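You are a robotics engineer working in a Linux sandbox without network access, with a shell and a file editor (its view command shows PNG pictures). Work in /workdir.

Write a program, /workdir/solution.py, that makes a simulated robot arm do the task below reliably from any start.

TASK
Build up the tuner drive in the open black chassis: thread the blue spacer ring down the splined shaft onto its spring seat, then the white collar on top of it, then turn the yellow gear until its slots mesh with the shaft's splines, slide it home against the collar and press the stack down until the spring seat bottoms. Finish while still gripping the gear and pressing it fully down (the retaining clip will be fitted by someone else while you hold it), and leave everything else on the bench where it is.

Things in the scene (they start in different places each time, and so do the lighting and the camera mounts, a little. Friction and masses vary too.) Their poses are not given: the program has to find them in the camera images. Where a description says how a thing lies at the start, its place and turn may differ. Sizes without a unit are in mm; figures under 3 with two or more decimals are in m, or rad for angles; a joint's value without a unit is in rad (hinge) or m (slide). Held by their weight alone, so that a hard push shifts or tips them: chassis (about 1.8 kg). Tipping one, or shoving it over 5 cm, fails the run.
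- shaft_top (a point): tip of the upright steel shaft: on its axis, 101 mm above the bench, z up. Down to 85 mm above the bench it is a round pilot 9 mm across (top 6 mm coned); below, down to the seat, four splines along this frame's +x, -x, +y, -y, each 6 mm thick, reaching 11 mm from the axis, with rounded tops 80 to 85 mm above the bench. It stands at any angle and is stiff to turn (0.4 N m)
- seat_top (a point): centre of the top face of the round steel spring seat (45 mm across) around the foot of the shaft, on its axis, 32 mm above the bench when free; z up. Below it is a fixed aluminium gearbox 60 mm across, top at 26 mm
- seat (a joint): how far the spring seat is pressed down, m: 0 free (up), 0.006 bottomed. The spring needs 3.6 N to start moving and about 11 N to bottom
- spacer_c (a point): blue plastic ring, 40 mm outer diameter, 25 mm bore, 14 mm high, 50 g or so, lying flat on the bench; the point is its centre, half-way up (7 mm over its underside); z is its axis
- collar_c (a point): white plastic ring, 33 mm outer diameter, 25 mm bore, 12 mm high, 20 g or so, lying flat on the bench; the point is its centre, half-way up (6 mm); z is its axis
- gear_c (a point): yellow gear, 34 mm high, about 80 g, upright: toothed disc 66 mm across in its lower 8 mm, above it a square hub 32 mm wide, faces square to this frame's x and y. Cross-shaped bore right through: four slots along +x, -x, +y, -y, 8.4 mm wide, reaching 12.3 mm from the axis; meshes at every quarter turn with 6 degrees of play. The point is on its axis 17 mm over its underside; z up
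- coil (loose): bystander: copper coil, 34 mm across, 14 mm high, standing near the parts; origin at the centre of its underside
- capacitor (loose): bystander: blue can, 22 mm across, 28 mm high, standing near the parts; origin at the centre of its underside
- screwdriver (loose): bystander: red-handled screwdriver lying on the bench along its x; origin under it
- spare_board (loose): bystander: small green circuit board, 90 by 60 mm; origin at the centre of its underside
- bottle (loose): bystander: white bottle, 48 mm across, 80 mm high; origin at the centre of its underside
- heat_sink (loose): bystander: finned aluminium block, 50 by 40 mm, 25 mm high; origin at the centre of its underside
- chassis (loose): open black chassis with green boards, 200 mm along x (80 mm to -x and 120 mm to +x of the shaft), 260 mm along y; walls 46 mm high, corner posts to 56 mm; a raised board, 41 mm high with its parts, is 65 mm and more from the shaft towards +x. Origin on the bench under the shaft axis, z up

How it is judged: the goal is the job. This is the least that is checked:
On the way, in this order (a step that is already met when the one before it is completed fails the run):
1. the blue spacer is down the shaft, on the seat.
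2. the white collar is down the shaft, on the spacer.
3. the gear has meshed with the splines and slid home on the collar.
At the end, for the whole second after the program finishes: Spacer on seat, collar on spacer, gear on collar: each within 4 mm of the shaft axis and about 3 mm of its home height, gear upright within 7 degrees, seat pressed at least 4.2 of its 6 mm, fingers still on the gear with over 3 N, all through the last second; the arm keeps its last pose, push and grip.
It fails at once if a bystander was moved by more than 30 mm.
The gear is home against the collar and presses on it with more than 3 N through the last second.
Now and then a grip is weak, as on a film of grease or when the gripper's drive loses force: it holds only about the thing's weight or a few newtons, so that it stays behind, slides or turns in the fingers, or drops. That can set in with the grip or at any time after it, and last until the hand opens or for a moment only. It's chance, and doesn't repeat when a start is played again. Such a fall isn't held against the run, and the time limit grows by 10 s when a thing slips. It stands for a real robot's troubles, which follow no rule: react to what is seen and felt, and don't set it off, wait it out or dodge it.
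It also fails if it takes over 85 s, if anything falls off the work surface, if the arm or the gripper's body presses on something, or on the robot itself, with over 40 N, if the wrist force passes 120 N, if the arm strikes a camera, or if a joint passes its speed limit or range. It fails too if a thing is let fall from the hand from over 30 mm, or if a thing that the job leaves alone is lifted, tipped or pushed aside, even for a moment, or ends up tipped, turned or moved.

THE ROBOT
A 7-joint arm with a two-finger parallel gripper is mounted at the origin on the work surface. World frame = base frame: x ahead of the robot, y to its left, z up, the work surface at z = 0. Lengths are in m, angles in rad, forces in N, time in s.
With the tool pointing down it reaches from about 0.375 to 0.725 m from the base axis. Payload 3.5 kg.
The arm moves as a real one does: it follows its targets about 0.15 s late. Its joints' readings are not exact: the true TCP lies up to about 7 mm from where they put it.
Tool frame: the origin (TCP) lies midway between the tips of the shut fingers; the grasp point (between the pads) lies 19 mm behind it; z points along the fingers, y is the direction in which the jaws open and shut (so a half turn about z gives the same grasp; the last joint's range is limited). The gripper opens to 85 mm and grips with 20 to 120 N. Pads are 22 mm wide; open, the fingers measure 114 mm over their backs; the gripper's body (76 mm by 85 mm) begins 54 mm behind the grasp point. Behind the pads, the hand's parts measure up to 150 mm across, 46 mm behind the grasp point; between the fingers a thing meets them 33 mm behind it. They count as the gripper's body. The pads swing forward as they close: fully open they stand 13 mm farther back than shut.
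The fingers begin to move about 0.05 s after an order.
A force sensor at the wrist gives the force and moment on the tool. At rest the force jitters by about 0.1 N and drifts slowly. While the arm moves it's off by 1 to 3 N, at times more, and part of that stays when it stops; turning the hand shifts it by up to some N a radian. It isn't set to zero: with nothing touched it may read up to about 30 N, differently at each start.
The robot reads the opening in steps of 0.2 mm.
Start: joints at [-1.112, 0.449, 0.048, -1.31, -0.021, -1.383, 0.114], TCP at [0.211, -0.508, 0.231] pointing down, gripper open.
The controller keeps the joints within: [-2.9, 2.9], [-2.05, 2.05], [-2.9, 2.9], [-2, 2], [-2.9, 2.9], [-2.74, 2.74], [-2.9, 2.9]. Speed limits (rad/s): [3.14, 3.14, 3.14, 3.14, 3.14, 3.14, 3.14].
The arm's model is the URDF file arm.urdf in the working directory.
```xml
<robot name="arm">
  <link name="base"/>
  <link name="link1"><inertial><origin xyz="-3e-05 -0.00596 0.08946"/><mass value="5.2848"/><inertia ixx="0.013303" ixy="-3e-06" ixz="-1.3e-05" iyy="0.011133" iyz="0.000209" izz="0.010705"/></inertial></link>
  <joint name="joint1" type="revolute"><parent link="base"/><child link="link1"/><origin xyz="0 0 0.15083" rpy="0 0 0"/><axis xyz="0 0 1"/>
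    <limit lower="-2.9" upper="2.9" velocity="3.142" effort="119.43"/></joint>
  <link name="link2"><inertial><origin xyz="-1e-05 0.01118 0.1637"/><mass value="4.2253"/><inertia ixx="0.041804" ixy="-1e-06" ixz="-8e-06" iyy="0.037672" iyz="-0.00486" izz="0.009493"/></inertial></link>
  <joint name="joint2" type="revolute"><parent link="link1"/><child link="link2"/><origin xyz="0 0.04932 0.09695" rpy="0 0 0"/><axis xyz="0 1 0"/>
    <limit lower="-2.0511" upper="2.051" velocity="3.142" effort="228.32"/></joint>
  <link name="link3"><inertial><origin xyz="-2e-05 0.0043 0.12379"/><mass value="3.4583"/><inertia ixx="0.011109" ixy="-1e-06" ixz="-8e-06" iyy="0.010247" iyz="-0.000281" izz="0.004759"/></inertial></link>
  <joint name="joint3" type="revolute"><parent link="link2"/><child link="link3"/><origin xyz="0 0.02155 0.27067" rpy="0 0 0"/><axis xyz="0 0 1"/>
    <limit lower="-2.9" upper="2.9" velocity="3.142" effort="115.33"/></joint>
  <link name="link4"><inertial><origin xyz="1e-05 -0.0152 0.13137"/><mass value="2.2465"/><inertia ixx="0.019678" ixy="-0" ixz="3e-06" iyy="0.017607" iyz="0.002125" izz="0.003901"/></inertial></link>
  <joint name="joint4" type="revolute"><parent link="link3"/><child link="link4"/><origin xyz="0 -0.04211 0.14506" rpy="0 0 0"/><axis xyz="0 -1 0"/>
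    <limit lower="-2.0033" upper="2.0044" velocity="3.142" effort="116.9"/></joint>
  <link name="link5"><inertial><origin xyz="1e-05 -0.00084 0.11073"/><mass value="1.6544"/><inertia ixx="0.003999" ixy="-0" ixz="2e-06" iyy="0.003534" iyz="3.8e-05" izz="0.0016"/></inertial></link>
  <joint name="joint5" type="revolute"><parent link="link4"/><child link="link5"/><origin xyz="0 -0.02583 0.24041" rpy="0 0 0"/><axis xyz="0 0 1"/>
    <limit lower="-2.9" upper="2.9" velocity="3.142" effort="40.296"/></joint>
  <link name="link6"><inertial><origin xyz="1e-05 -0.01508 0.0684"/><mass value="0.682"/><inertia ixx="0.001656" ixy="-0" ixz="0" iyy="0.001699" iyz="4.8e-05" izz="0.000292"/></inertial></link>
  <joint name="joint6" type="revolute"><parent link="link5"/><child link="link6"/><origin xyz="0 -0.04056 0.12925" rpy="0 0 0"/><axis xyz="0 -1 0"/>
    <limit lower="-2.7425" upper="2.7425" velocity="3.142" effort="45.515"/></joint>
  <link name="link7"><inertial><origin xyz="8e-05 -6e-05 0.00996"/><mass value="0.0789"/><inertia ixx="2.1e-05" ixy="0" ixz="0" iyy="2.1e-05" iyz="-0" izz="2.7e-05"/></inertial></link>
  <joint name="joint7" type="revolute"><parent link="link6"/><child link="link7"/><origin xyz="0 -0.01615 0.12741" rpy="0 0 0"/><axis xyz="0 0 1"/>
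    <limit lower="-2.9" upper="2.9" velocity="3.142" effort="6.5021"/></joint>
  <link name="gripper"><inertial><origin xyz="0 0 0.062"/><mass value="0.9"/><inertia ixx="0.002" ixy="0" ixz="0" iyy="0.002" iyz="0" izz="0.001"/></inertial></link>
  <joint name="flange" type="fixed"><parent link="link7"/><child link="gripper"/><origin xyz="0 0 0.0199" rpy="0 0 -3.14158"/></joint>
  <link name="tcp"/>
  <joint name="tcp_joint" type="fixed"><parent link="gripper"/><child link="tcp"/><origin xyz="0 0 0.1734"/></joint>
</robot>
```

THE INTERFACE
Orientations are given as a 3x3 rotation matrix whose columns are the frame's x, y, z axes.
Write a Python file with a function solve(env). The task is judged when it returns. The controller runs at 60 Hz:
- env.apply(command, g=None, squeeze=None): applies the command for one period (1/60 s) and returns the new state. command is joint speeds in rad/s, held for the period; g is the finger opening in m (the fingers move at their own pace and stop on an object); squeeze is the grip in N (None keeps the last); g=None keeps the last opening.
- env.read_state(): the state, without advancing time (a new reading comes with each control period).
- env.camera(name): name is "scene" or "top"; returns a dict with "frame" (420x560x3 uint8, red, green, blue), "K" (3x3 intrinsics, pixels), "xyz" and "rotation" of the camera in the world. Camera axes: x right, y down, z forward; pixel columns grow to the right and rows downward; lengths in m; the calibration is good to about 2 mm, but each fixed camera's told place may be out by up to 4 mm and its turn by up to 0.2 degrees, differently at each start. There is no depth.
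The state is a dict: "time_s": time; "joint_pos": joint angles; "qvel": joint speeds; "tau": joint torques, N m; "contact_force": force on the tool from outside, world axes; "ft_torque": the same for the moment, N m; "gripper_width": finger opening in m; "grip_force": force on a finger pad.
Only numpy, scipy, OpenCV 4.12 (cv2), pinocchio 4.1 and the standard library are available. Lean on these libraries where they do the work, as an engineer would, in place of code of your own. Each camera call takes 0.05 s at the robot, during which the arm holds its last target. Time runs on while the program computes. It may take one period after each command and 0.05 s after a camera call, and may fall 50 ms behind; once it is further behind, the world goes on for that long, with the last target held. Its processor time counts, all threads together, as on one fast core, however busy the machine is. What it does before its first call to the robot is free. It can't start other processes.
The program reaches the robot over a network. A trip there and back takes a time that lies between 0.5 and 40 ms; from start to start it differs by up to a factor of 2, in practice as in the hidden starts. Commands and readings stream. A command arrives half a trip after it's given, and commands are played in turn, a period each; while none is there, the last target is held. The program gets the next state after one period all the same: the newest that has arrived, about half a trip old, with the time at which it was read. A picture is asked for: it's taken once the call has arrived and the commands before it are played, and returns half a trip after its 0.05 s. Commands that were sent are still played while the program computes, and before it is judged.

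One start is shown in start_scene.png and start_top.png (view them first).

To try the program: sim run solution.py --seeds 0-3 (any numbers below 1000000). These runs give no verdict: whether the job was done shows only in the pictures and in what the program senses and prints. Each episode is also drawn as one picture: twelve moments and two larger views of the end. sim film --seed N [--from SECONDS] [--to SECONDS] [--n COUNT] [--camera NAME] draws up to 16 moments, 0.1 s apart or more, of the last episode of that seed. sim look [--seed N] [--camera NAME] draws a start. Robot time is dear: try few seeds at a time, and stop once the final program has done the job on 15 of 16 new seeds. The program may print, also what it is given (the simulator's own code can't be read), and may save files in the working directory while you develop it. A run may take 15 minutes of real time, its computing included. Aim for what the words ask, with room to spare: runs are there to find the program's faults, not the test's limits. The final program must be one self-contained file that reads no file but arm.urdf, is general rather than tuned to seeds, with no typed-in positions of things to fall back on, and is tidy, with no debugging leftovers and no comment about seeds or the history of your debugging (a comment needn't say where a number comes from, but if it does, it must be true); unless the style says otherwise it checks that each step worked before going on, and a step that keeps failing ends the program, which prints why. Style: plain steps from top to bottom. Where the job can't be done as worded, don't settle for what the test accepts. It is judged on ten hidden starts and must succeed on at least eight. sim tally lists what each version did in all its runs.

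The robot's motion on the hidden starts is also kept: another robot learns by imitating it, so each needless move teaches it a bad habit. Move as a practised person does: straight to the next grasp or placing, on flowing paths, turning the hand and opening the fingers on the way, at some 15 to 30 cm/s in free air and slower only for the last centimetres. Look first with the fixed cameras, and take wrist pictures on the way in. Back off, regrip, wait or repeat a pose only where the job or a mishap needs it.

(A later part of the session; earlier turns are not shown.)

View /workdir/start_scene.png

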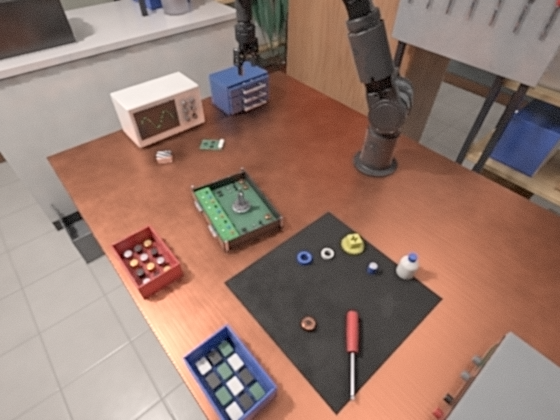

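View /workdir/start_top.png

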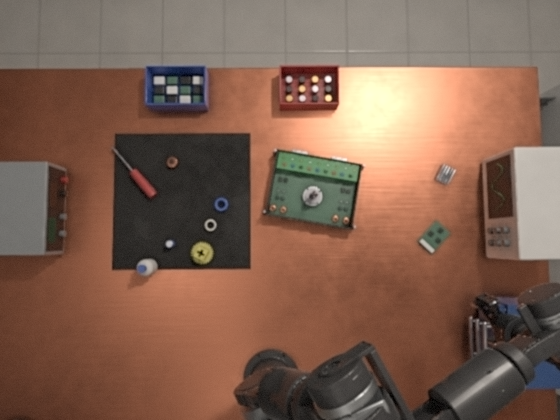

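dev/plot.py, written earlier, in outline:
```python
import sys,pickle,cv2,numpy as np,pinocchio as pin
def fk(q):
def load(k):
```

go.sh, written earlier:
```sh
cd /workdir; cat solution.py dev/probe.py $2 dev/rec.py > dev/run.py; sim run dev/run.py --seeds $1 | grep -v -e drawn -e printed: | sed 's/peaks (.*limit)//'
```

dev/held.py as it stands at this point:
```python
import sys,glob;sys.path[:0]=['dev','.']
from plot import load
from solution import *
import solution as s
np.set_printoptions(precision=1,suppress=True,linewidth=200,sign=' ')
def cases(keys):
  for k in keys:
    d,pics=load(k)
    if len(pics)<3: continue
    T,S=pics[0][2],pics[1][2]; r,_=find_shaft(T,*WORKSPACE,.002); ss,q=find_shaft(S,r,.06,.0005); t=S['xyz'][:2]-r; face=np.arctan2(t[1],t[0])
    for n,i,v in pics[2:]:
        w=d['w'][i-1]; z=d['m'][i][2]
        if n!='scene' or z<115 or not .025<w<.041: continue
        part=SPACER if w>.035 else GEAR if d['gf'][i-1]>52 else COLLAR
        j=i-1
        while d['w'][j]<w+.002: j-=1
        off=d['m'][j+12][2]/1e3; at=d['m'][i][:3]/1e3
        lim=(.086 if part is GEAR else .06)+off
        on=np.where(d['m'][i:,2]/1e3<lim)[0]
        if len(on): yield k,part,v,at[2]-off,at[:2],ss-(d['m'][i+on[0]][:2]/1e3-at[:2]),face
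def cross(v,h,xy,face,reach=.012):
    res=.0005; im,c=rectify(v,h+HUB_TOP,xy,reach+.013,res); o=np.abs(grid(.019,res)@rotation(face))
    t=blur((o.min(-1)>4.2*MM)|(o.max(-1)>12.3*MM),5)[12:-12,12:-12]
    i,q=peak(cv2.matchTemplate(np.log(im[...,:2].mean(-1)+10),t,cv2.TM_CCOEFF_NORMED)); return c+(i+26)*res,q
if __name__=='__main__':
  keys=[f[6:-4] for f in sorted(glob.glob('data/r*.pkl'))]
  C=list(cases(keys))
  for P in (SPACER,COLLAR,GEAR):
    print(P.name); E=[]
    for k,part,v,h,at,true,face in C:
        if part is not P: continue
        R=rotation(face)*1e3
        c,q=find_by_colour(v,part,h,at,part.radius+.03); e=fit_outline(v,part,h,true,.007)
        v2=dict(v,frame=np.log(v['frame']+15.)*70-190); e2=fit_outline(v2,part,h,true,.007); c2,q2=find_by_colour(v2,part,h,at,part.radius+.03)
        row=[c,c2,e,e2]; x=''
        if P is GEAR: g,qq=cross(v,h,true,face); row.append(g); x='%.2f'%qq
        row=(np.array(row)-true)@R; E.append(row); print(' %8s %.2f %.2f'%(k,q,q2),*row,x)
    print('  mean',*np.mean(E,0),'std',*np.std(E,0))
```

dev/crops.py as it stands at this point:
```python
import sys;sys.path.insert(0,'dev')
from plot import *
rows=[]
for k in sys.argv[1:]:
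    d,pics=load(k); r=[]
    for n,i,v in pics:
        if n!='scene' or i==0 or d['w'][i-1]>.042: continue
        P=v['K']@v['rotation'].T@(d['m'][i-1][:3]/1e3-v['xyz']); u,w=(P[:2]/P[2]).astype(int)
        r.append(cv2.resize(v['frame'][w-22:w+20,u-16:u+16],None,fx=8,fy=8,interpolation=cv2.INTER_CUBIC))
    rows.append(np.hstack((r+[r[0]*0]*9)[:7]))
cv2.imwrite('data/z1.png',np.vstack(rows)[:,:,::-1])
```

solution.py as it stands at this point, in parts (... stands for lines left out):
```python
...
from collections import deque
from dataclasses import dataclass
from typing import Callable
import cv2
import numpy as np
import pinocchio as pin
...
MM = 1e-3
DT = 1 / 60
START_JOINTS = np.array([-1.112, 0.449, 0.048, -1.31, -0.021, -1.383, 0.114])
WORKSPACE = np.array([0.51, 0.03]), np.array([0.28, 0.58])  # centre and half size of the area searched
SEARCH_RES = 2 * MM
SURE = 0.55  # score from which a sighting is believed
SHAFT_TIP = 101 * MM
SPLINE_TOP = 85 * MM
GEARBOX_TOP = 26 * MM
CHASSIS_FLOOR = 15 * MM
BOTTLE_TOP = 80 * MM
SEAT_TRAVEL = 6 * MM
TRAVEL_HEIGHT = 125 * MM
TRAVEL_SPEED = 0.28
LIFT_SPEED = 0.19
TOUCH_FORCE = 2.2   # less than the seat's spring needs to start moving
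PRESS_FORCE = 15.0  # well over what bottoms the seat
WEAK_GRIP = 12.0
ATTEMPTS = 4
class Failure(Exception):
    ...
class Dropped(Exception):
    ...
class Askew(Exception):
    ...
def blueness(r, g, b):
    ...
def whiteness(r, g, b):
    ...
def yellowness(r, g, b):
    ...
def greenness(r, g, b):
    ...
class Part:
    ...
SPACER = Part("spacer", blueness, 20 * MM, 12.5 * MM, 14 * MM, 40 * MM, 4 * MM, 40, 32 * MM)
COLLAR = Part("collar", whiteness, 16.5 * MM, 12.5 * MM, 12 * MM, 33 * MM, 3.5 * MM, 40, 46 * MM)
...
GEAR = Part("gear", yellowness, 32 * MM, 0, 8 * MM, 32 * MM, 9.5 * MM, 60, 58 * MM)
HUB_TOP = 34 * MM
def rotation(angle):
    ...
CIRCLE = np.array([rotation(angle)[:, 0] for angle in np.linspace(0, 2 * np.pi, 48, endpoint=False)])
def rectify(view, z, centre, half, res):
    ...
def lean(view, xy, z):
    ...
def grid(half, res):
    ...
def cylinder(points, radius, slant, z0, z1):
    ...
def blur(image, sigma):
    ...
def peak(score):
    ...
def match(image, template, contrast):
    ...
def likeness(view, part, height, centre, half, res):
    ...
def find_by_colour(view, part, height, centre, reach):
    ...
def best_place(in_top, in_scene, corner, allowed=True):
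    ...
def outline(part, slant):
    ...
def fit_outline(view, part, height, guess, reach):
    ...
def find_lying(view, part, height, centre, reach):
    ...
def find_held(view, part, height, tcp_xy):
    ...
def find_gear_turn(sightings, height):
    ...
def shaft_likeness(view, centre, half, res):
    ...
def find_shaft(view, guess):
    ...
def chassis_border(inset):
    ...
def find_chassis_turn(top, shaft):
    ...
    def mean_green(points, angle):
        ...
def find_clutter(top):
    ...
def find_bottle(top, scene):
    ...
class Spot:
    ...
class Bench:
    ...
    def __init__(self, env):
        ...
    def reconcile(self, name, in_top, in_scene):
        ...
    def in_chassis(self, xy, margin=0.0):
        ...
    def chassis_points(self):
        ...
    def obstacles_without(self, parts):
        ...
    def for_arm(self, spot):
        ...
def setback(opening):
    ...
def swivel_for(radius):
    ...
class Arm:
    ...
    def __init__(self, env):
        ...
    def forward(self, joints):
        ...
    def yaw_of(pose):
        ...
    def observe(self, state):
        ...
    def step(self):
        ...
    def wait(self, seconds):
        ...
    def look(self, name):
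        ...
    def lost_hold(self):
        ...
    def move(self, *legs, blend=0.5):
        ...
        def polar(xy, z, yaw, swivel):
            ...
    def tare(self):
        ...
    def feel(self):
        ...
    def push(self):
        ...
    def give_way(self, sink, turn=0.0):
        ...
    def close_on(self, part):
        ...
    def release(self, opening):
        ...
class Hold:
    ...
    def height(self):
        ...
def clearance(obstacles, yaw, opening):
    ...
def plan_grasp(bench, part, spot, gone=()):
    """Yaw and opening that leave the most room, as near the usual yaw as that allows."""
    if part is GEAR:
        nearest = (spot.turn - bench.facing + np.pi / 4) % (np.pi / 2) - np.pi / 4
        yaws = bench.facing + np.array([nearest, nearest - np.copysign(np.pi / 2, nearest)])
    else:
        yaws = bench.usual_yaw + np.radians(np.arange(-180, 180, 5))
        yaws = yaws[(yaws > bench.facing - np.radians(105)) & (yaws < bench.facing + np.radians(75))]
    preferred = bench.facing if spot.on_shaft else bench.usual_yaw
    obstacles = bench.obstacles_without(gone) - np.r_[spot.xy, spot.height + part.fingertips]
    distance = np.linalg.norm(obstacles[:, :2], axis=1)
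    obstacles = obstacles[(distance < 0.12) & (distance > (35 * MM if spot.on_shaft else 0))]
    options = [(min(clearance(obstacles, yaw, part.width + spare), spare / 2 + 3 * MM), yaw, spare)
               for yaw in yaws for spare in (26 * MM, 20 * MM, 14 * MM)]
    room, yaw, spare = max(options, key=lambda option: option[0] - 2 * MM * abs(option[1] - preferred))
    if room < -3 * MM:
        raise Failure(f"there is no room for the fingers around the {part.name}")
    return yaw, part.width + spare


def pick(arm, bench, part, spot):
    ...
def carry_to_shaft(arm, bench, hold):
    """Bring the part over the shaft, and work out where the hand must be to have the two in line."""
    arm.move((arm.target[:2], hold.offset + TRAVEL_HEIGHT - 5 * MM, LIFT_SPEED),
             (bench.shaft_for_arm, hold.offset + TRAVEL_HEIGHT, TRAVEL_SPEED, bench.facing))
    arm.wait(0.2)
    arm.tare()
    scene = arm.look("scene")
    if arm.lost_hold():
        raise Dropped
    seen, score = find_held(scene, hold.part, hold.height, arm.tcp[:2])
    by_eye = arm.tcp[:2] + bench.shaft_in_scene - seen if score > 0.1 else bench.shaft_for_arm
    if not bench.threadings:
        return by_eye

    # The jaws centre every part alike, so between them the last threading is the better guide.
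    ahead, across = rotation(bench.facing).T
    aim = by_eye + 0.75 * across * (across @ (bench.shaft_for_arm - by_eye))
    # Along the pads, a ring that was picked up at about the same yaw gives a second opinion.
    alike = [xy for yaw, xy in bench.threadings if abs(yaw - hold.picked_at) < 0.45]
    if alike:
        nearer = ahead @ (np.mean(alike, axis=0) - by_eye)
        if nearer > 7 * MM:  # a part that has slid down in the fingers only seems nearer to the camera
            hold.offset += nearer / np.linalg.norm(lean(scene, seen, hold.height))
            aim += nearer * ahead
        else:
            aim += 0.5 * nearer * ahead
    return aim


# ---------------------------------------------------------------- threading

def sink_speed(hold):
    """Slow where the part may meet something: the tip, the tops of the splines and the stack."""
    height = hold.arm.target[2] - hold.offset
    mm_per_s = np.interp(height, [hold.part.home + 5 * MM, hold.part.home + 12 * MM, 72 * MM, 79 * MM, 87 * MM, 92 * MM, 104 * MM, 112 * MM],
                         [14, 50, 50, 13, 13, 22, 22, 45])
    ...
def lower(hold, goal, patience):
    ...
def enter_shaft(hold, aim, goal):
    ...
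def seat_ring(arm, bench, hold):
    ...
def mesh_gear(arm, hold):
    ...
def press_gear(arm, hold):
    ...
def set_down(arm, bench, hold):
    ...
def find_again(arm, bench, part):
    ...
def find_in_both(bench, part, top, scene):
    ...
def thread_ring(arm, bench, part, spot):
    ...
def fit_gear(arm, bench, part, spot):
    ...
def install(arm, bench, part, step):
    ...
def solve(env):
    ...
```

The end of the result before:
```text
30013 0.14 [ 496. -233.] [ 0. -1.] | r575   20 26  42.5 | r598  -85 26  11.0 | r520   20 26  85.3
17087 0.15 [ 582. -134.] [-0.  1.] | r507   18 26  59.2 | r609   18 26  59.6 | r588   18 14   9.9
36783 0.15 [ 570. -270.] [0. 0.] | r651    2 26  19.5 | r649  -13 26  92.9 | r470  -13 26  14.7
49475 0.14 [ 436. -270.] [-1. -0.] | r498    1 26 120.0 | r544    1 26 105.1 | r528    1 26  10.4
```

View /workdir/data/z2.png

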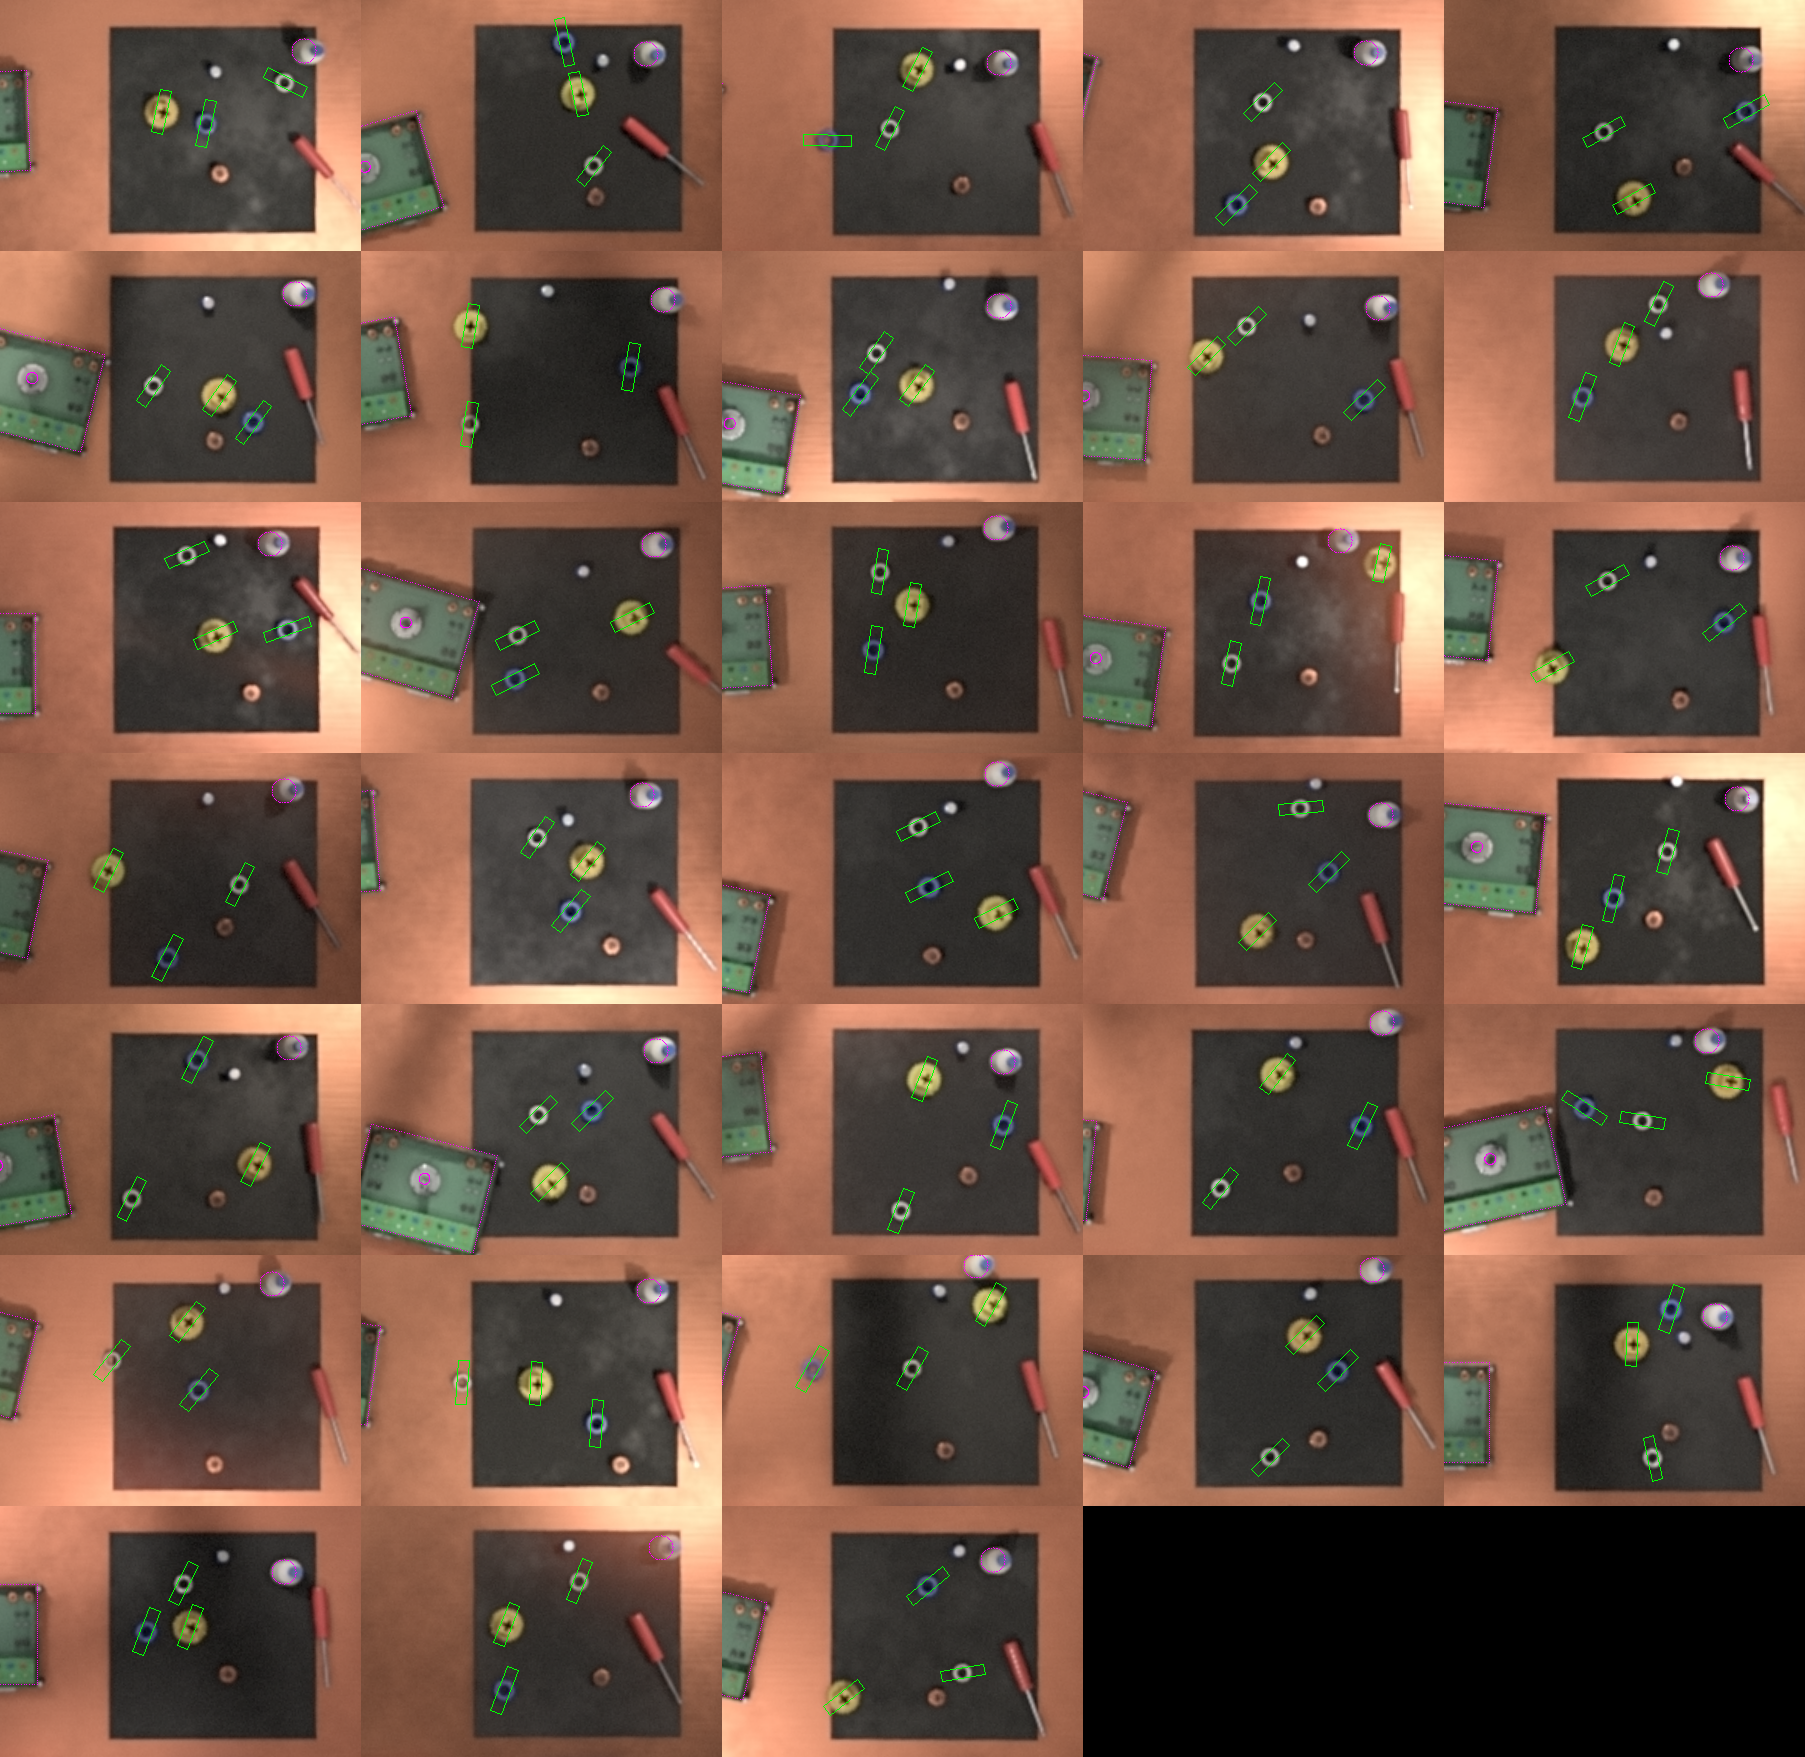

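```bash
cd /workdir; python - <<'E'
s=open('solution.py').read()
s=s.replace("""    options = [(min(clearance(obstacles, yaw, part.width + spare), spare / 2 + 3 * MM), yaw, spare)
""","""    # A narrower opening gains room outside the fingers but loses it inside.
    options = [(min(clearance(obstacles, yaw, part.width + spare), spare - 10 * MM), yaw, spare)
""")
open('solution.py','w').write(s)
E
bash dev/go.sh 8,11,13,14,31,1; sim tally | tail -3
```

```text
seed 8: ran (37.35 s, 0.12 s of it while the program computed)
  : {'wrist_N': 26.4, 'joint_speed': 0.27}
    6.6 pick spacer [502. 380.] h 0 turn 23 open 66 w 37.6 gf 41 off 3.3 level 1.6
      12.7 entered: seen-tcp [-4.5 -6.4] q 0.64 aim err [ 0.2 -0. ] gf 41 eye-aim [-0. -0.] off 3.3
      14.1 seated h 30.6 push 4.1 aim err [ 0.1 -0.1]
    17.6 pick collar [617.  57.] h 0 turn 23 open 59 w 30.9 gf 39 off 4.8 level 1.6
      22.5 entered: seen-tcp [-4.9 -7.2] q 0.23 aim err [-0.9  0.2] gf 40 eye-aim [0.1 0.7] off 4.8
      23.6 seated h 45.1 push 3.6 aim err [-3.1  1. ]
    27.0 pick gear [420.  59.] h 0 turn 23 open 58 w 30.9 gf 60 off 10.9 level 1.6
      30.9 entered: seen-tcp [-13.3  -9.9] q 0.64 aim err [ 0.4 -1.1] gf 59 eye-aim [5.1 1.8] off 10.9
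      33.0 meshed turn -17
      35.4 pressed h 52.1 push 26.3 gf 63 [-0.3  1. ]
      after: push 26.2..26.4
    The drive is built up and held down with 26 N.
    log 01640_1 end 36.0333
seed 11: ran (38.93 s, 0.11 s of it while the program computed)
  : {'wrist_N': 27.94, 'joint_speed': 0.25}
    5.1 pick spacer [498.  21.] h 0 turn 1 open 66 w 37.8 gf 41 off 3.1 level 1.2
      10.2 entered: seen-tcp [-6.4 -5.4] q 0.94 aim err [-1.1 -1.6] gf 42 eye-aim [0. 0.] off 3.1
      11.5 seated h 31.0 push 4.1 aim err [-1.5 -3.8]
    15.8 pick collar [497. 221.] h 0 turn 1 open 59 w 30.6 gf 39 off 4.3 level 1.2
      21.6 entered: seen-tcp [-8.8 -4.2] q 0.45 aim err [ 0.4 -0.1] gf 40 eye-aim [2. 2.] off 4.3
      22.6 seated h 45.1 push 3.6 aim err [ 0.2 -0.1]
    27.4 pick gear [369.  377.5] h 0 turn 1 open 58 w 30.9 gf 61 off 10.5 level 1.2
      32.8 entered: seen-tcp [-14.7  -2. ] q 0.58 aim err [0.2 0. ] gf 60 eye-aim [ 4.4 -0.1] off 10.5
      34.5 meshed turn -14
      36.9 pressed h 51.5 push 26.7 gf 63 [0.4 1.4]
      after: push 26.4..27.0
    The drive is built up and held down with 27 N.
    log 49475_0 end 37.6083
seed 13: ran (41.15 s, 0.17 s of it while the program computed)
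  : {'wrist_N': 27.09, 'joint_speed': 0.18}
    5.8 pick spacer [468. 195.] h 0 turn 18 open 66 w 37.6 gf 41 off 3.1 level 1.2
      11.0 entered: seen-tcp [-7.3 -1.9] q 0.94 aim err [0.2 0. ] gf 41 eye-aim [ 0. -0.] off 3.1
      12.3 seated h 31.4 push 4.1 aim err [0.2 0. ]
    15.7 pick collar [593. 137.] h 0 turn 18 open 59 w 30.9 gf 39 off 4.4 level 1.2
      20.5 entered: seen-tcp [-4.3 -3.6] q 0.69 aim err [ 0.2 -0. ] gf 40 eye-aim [-1.6  1.3] off 4.4
      21.6 seated h 45.4 push 3.5 aim err [ 0.2 -0. ]
    26.1 pick gear [392.5 437.5] h 0 turn 18 open 52 w 30.9 gf 61 off 10.6 level 1.2
      27.2 carry_to_shaft raised Dropped
    The gear slipped out of the hand.
      28.2 found [398.3 436. ] h 0 turn 78 False
    30.0 pick gear [398.3 436. ] h 0 turn 18 open 58 w 30.9 gf 63 off 10.5 level 1.2
      35.0 entered: seen-tcp [-9.8 -1.3] q 0.95 aim err [ 0.3 -0.2] gf 62 eye-aim [ 1.5 -0.8] off 10.5
      36.7 meshed turn -12
      39.1 pressed h 51.6 push 25.5 gf 65 [-0.2  0.8]
      after: push 25.4..25.8
    The drive is built up and held down with 26 N.
    log 17087_0 end 39.7833
seed 14: ran (37.06 s, 0.12 s of it while the program computed)
  : {'wrist_N': 27.11, 'joint_speed': 0.52}
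    5.5 pick spacer [478. 121.] h 0 turn -91 open 66 w 37.8 gf 40 off 2.8 level 0.9
      10.7 entered: seen-tcp [-5.1 -4.5] q 0.94 aim err [ 0.1 -0.1] gf 40 eye-aim [-0. -0.] off 2.8
      12.0 seated h 31.4 push 3.7 aim err [-0.2 -0.1]
    15.6 pick collar [503. 237.] h 0 turn -66 open 59 w 30.4 gf 39 off 4.2 level 0.9
      20.6 entered: seen-tcp [-3.5 -2.9] q 0.35 aim err [0.3 0.1] gf 40 eye-aim [-0.7 -1.1] off 4.2
      21.6 seated h 45.4 push 3.4 aim err [0.2 0.1]
    25.8 pick gear [424.5 408. ] h 0 turn -66 open 58 w 30.9 gf 63 off 10.3 level 0.9
      30.4 entered: seen-tcp [-7.5 -6.3] q 0.71 aim err [0.2 0.1] gf 62 eye-aim [1.4 1.6] off 10.3
      32.6 meshed turn -26
      35.1 pressed h 51.6 push 26.6 gf 65 [-0.2  0.9]
      after: push 26.4..26.9
    The drive is built up and held down with 27 N.
    log 40966_0 end 35.7333
seed 31: ran (40.13 s, 0.12 s of it while the program computed)
  : {'wrist_N': 26.02, 'joint_speed': 0.2}
    6.2 pick spacer [378. 295.] h 0 turn 10 open 66 w 37.6 gf 40 off 3.1 level 1.1
      12.3 entered: seen-tcp [-12.9  -4. ] q 0.94 aim err [-2.2 -0.6] gf 41 eye-aim [ 0. -0.] off 3.1
      13.6 seated h 31.5 push 4.3 aim err [-3.  -0.8]
    17.8 pick collar [677. 258.] h 0 turn 40 open 59 w 30.9 gf 39 off 4.4 level 1.1
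      23.4 entered: seen-tcp [-7.7 -4.1] q 0.40 aim err [-1.6 -0.3] gf 40 eye-aim [-0.   0.7] off 4.4
      24.4 seated h 45.1 push 3.6 aim err [-2.4 -0.6]
    28.4 pick gear [448.5 215.5] h 0 turn 25 open 58 w 30.9 gf 62 off 10.4 level 1.1
      32.7 entered: seen-tcp [-9.6 -2.8] q 0.49 aim err [0.3 0.1] gf 60 eye-aim [ 1. -0.] off 10.4
      35.8 meshed turn -42
      38.1 pressed h 51.8 push 25.9 gf 64 [-0.1  0.7]
      after: push 25.7..26.1
    The drive is built up and held down with 26 N.
    log 68036_0 end 38.8083
seed 1: ran (40.49 s, 0.12 s of it while the program computed)
  : {'wrist_N': 24.38, 'joint_speed': 0.21}
    6.0 pick spacer [354. 247.] h 0 turn 39 open 66 w 38.1 gf 40 off 2.8 level 0.8
      11.6 entered: seen-tcp [-1.1 -4.5] q 0.86 aim err [ 2.5 -0.4] gf 40 eye-aim [0. 0.] off 2.8
      12.9 seated h 32.1 push 4.4 aim err [ 5.3 -1.1]
    17.0 pick collar [602. 306.] h 0 turn -11 open 59 w 30.9 gf 39 off 4.1 level 0.8
      22.6 entered: seen-tcp [-4.7 -2.4] q 0.23 aim err [1.5 0.3] gf 40 eye-aim [-0.  -0.7] off 4.1
      23.6 seated h 45.4 push 3.6 aim err [0.6 0.4]
    27.6 pick gear [458.  275.5] h 0 turn 39 open 58 w 30.9 gf 63 off 10.1 level 0.8
      32.1 entered: seen-tcp [-4.1 -0.6] q 0.70 aim err [0.2 0.1] gf 61 eye-aim [-1.2 -2.2] off 10.1
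      36.1 meshed turn -60
      38.5 pressed h 51.8 push 24.7 gf 64 [-0.5  0.2]
      after: push 24.7..25.0
    The drive is built up and held down with 25 N.
    log 08971_1 end 39.175
6 run
version 6, dev/grab.py: 24 runs, on seeds 9-32; peak wrist force 0 N, highest fall 0 mm, largest shift of a thing to be left alone 0 mm
version 7, dev/run.py: 6 runs, on seeds 1,8,11,13-14,31; peak wrist force 28 N, highest fall 1 mm, largest shift of a thing to be left alone 0 mm
The program as it stands hasn't run.
```

```bash
cd /workdir; cat > dev/held2.py <<'E'
import sys,glob;sys.path[:0]=['dev','.']
from plot import load
from solution import *
np.set_printoptions(precision=1,suppress=True,linewidth=200,sign=' ')
E=[];ims=[]
for f in sorted(glob.glob('data/r*.pkl')):
    k=f[6:-4]; d,pics=load(k)
    if len(pics)<5 or d['m'][-1][2]>70 or d['gf'][-1]<52: continue
    class En: camera=staticmethod(lambda n:pics[0 if n=='top' else 1][2])
    b=Bench(En); R=rotation(b.facing)
    H=[(i,v) for n,i,v in pics[2:] if d['m'][i][2]>115 and .025<d['w'][i-1]<.041]
    i,v=H[-1]; at=d['m'][i][:3]/1e3; h=at[2]-(d['m'][-1][2]-51.6)/1e3
    ons=[]
    for j,_ in H[:-1]:
        e=j+np.argmax(d['m'][j:,2]<55); ons.append(d['m'][e][:2]@R)
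    j=i+np.argmax(d['m'][i:,2]<75); fin=d['m'][j][:2]@R; th=np.radians(d['m'][j][3])-b.facing
    y0=np.mean(ons,0)[1]
    dx=np.sin(th)*(y0-fin[1])/(np.sin(th)**2+.1); x=fin[0]+dx*(np.cos(th)-1)
    c,q=find_by_colour(v,GEAR,h,at[:2],.026); c=c-.008*R[:,0]; e=fit_outline(v,GEAR,h,c,.0035); e2=fit_outline(v,GEAR,h,c,.007)
    A=lambda s:((at[:2]+b.shaft_in_scene-s)@R)[0]*1e3-x
    ent=d['m'][i+np.argmax(d['m'][i:,2]<108)][:2]@R
    row=[A(c),A(e),A(e2),ons[0][0]-x,ons[-1][0]-x,ent[0]-x]; E.append(row); print('%8s th %4.0f q %.2f'%(k,np.degrees(th),q),np.array(row))
    im,c0=rectify(v,h+.008,at[:2],.065,.0004); im=im.astype('u1').copy()
    true=b.shaft_in_scene-(R@[x,y0]/1e3-at[:2])
    for p in outline(GEAR,lean(v,at[:2],h))[0]: cv2.circle(im,tuple(((true+p-c0)/.0004).astype(int)[::-1]),1,(255,0,255),-1)
    cv2.putText(im,k,(5,20),0,.6,(255,255,255)); ims.append(im)
print('colour edge edge7 spacer collar used',np.mean(E,0),np.std(E,0))
ims+=[ims[0]*0]*(-len(ims)%5); cv2.imwrite('data/z1.png',np.vstack([np.hstack(ims[i:i+5]) for i in range(0,len(ims),5)])[:,:,::-1])
E
python dev/held2.py
```

View /workdir/data/z1.png

```text
 01640_1 th  -17 q 0.64 [ 7.8 11.3 16.4  0.9 -1.8  5.1]
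   08971 th  -60 q 0.73 [-1.4 -1.2 -1.2  0.4 -0.1  1. ]
 08971_1 th  -60 q 0.70 [-3.  -0.5 -0.5 -2.3 -0.8 -0.6]
 13798_0 th  -12 q 0.95 [-2.9 -4.7 -5.4 -3.1 -3.4 -3.6]
 17087_0 th  -12 q 0.95 [ 0.1 -0.4 -0.4 -2.5 -3.9 -1.5]
 17785_0 th    0 q 0.94 [-0.6 -1.1 -1.1 -3.3 -2.4  0.8]
   30013 th   -3 q 0.95 [ 0.6 -4.  -5.3 -1.6  7.4 -3.5]
 32250_0 th  -18 q 0.52 [-2.3 -1.  -1.  -1.7 -0.5 -0.5]
 40966_0 th  -26 q 0.71 [ 1.8  0.7  0.7 -1.4 -1.8  0.2]
 49475_0 th  -14 q 0.58 [ 3.1  6.2  8.1 -4.5 -2.9  0.8]
 68036_0 th  -42 q 0.49 [ 4.8  0.   0.   2.2 -1.1  1.5]
 75536_0 th  -66 q 0.40 [ 4.1  7.3  8.6 -0.4  0.3  7.6]
colour edge edge7 spacer collar used [ 1.   1.1  1.6 -1.4 -0.9  0.6] [ 3.2  4.6  6.   1.8  2.8  3.1]
```

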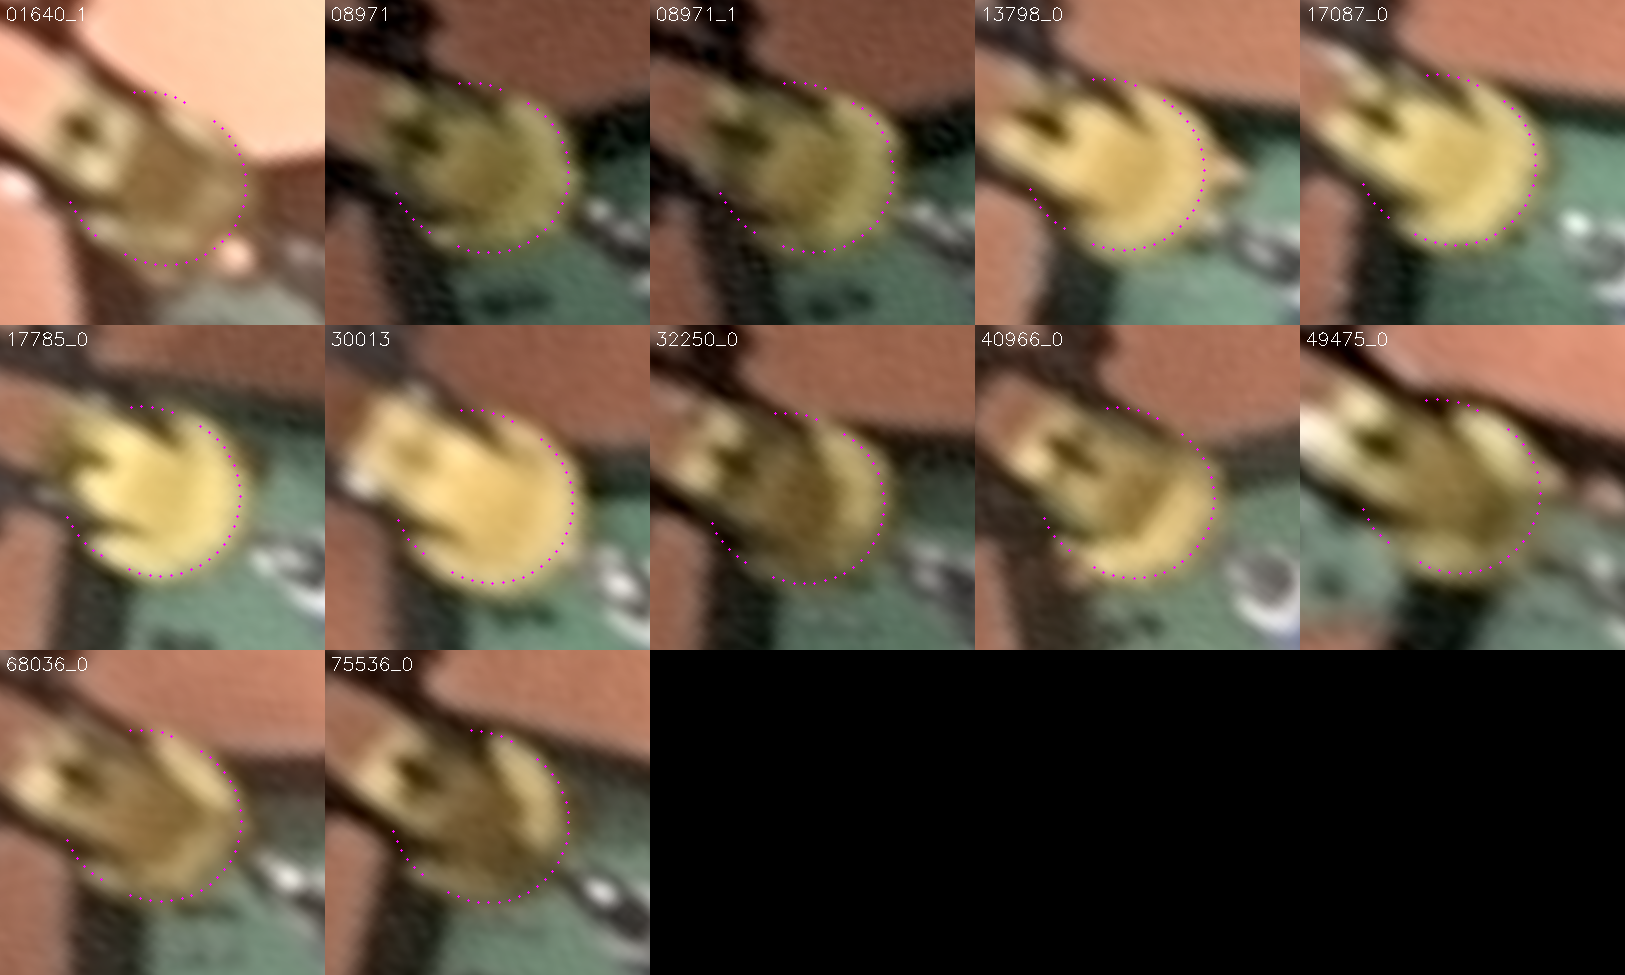

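```bash
cd /workdir; python - <<'E'
s=open('solution.py').read()
def rep(a,b,new):
    global s
    i=s.index(a); j=s.index(b,i); s=s[:i]+new+s[j:]
rep("    if not bench.threadings:","# ---------------------------------------------------------------- threading",'''    if not bench.threadings:
        return by_eye

    # The jaws centre every part alike, so between them the last threading is the better guide. Along the
    # pads it is too if that ring was picked up at about the same yaw; shade can mislead the camera there.
    alike = [xy for yaw, xy in bench.threadings if abs(yaw - hold.picked_at) < 0.45]
    by_feel = np.mean(alike, axis=0) if alike else bench.shaft_for_arm
    axes = rotation(bench.facing)
    along, across = (by_eye - by_feel) @ axes
    if alike and along < -6 * MM:  # a part that has slid down in the fingers seems nearer to the camera
        hold.offset -= along / np.linalg.norm(lean(scene, seen, hold.height))
        along = 0.0
    elif alike:
        along = np.clip(0.35 * along, -2 * MM, 2 * MM)
    elif not np.isnan(hold.picked_at):
        along *= 0.65
    return by_feel + axes @ [along, 0.2 * across]


''')
open('solution.py','w').write(s)
E
cat > dev/inject.py <<'E'

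# test harness: opens the fingers behind the program's back
PLANS=eval(open('dev/plans.txt').read())
_step=Arm.step
def _istep(s):
    if 'plan_list' not in _ctx: _ctx['plan_list']=list(PLANS.get(_ctx['key'],[])); _ctx['open']=0
    L=_ctx['plan_list']; b=_ctx.get('b')
    if L and s.held_width and not _ctx['open']:
        name,dist,zlo,zhi,ticks,gap=L[0]
        cur='spacer' if s.held_width>.035 else 'gear' if s.squeeze>50 else 'collar'
        if cur==name and np.linalg.norm(s.tcp[:2]-b.shaft_for_arm)<dist and zlo<s.tcp[2]<zhi:
            _ctx['open']=ticks; _ctx['gap']=s.held_width+gap; L.pop(0); print('  INJECT %.1f'%_t(),name,s.tcp*1e3)
    if _ctx['open']:
        _ctx['open']-=1; o=s.opening; s.opening=_ctx['gap']; _step(s); s.opening=o
    else: _step(s)
Arm.step=_istep
E
sed -i "s/^    key+=/    globals().get('_ctx',{})['key']=key\n    key+=/" dev/rec.py
cat > dev/plans.txt <<'E'
{'33490':[('spacer',.2,.1,1,14,.008),('gear',.3,.1,1,14,.008)],
 '02516':[('collar',.12,.1,1,14,.008),('gear',.3,.1,1,3,.003)],
 '30013':[('spacer',.02,.1,.118,14,.008),('gear',.02,.1,.122,14,.008)],
 '17785':[('spacer',.1,.1,1,14,.008),('collar',.02,.1,.118,14,.008)]}
E
bash dev/go.sh 0,2,3,7 dev/inject.py
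```

```text
seed 0: ran (54.03 s, 0.17 s of it while the program computed)
  : {'wrist_N': 26.7, 'joint_speed': 0.48}
    5.3 pick spacer [551.  51.] h 0 turn -43 open 66 w 38.1 gf 40 off 3.1 level 1.3
      INJECT 7.0 spacer [ 541.4 -127.7  128.7]
      7.7 carry_to_shaft raised Dropped
    The spacer slipped out of the hand.
      10.7 found [ 531.2 -248.1] h 15 turn 0 False
    15.3 pick spacer [ 531.2 -248.1] h 15 turn -43 open 54 w 37.6 gf 41 off 2.4 level 1.3
      19.7 entered: seen-tcp [-6.8  0.5] q 0.91 aim err [ 0.2 -0.6] gf 41 eye-aim [-0.  0.] off 2.4
      21.1 seated h 29.6 push 4.2 aim err [-0.2 -0.3]
    25.4 pick collar [527. 176.] h 0 turn 2 open 59 w 30.1 gf 39 off 4.5 level 1.3
      31.1 entered: seen-tcp [-9.5  2.2] q 0.56 aim err [ 0.4 -0.1] gf 40 eye-aim [ 1.  -1.1] off 4.5
      32.1 seated h 45.5 push 3.5 aim err [ 0.3 -0.1]
    36.5 pick gear [408.5 231. ] h 0 turn 2 open 58 w 30.9 gf 62 off 10.6 level 1.3
      INJECT 38.6 gear [512.   -8.6 133.8]
      39.4 carry_to_shaft raised Dropped
    The gear slipped out of the hand.
      40.5 found [527.5 -79.2] h 0 turn 39 False
    42.8 pick gear [527.5 -79.2] h 0 turn -22 open 58 w 30.9 gf 63 off 10.6 level 1.3
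      46.4 entered: seen-tcp [-8.7  2.8] q 0.94 aim err [0.2 0. ] gf 61 eye-aim [-0.1 -1.3] off 10.6
      49.6 meshed turn -44
      52.0 pressed h 51.7 push 25.9 gf 64 [-0.1  0.3]
      after: push 25.6..26.0
    The drive is built up and held down with 26 N.
    log 33490_1 end 52.6583
seed 2: ran (49.71 s, 0.17 s of it while the program computed)
  : {'wrist_N': 18.17, 'joint_speed': 0.47}
    5.9 pick spacer [680. 147.] h 0 turn -12 open 66 w 38.1 gf 40 off 3.3 level 1.8
      11.7 entered: seen-tcp [-1.   0.2] q 0.96 aim err [ 0.2 -0.1] gf 40 eye-aim [-0. -0.] off 3.3
      13.0 seated h 30.3 push 4.2 aim err [ 0.2 -0.2]
    17.3 pick collar [474. 200.] h 0 turn -12 open 59 w 29.9 gf 41 off 4.9 level 1.8
      INJECT 19.6 collar [ 482.2 -163.1  129. ]
      20.1 carry_to_shaft raised Dropped
    The collar slipped out of the hand.
      23.1 found [ 474.7 -216. ] h 15 turn 0 False
    27.6 pick collar [ 474.7 -216. ] h 15 turn -32 open 47 w 31.1 gf 40 off 3.2 level 1.8
      31.8 entered: seen-tcp [-2. -1.] q 0.95 aim err [ 0. -0.] gf 40 eye-aim [-0.   1.1] off 3.2
      33.0 seated h 42.9 push 3.5 aim err [-1.1 -0. ]
    37.3 pick gear [594.5 217.5] h 0 turn -12 open 58 w 30.9 gf 63 off 11.1 level 1.8
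      INJECT 39.1 gear [580.3 -13.6 134. ]
      41.9 entered: seen-tcp [10.2 -0.9] q 0.96 aim err [2. 1.] gf 61 eye-aim [-11.4   1. ] off 19.7
      45.7 meshed turn -56
      47.7 pressed h 57.7 push 19.0 gf 63 [-0.3  0.4]
      after: push 19.0..19.3
    The drive is built up and held down with 19 N.
    log 02516_1 end 48.3333
seed 3: ran (44.27 s, 0.17 s of it while the program computed)
  : {'wrist_N': 26.09, 'joint_speed': 0.35}
    6.1 pick spacer [517. 252.] h 0 turn 20 open 66 w 38.1 gf 40 off 3.2 level 1.4
      INJECT 9.9 spacer [ 491.7 -228.5  117.4]
      10.3 enter_shaft raised Dropped
    The spacer slipped out of the hand.
      13.6 found [ 495.8 -234.4] h 32 turn 0 True
    19.1 pick collar [435. 411.] h 0 turn -85 open 59 w 30.9 gf 39 off 4.6 level 1.4
      25.6 entered: seen-tcp [-9.7 -4.8] q 0.94 aim err [ 1.  -0.5] gf 40 eye-aim [-0.  0.] off 4.6
      26.8 seated h 45.1 push 3.4 aim err [3.  0.2]
    30.6 pick gear [493.5 163.5] h 0 turn 20 open 58 w 30.9 gf 63 off 10.7 level 1.4
      INJECT 34.0 gear [ 492.2 -226.2  121.8]
      34.4 enter_shaft raised Dropped
    The gear slipped out of the hand.
      37.7 found [ 496.3 -232.1] h 58 turn 51 True
    40.7 pick gear [ 496.3 -232.1] h 58 turn -7 open 58 w 30.9 gf 61 off 10.4 level 1.4
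      40.7 meshed turn -7
      42.2 pressed h 52.0 push 22.0 gf 63 [-0.8  1.1]
      after: push 22.4..26.1
    The drive is built up and held down with 26 N.
    log 30013_1 end 42.9083
seed 7: ran (34.06 s, 0.18 s of it while the program computed)
  : {'wrist_N': 14.01, 'joint_speed': 0.22}
    5.6 pick spacer [556. 117.] h 0 turn -10 open 66 w 38.1 gf 40 off 3.2 level 1.4
      INJECT 7.3 spacer [606.8 -48.  130. ]
      8.0 carry_to_shaft raised Dropped
    The spacer slipped out of the hand.
      11.4 found [619.2 -87.6] h 15 turn 0 False
    16.4 pick spacer [619.2 -87.6] h 15 turn 20 open 60 w 37.6 gf 42 off 2.8 level 1.4
      20.5 entered: seen-tcp [-3.5 -2.5] q 0.94 aim err [-0.4 -0.1] gf 42 eye-aim [0. 0.] off 2.8
      21.9 seated h 30.4 push 5.0 aim err [-0.4 -0.2]
    25.5 pick collar [474. 149.] h 0 turn -10 open 59 w 30.1 gf 40 off 4.6 level 1.4
      INJECT 28.7 collar [ 610.9 -141.1  117.6]
      29.1 enter_shaft raised Dropped
    The collar slipped out of the hand.
    Stopped: the collar was dropped and cannot be found lying flat.
    log 17785_1 end 32.6833
4 run
```

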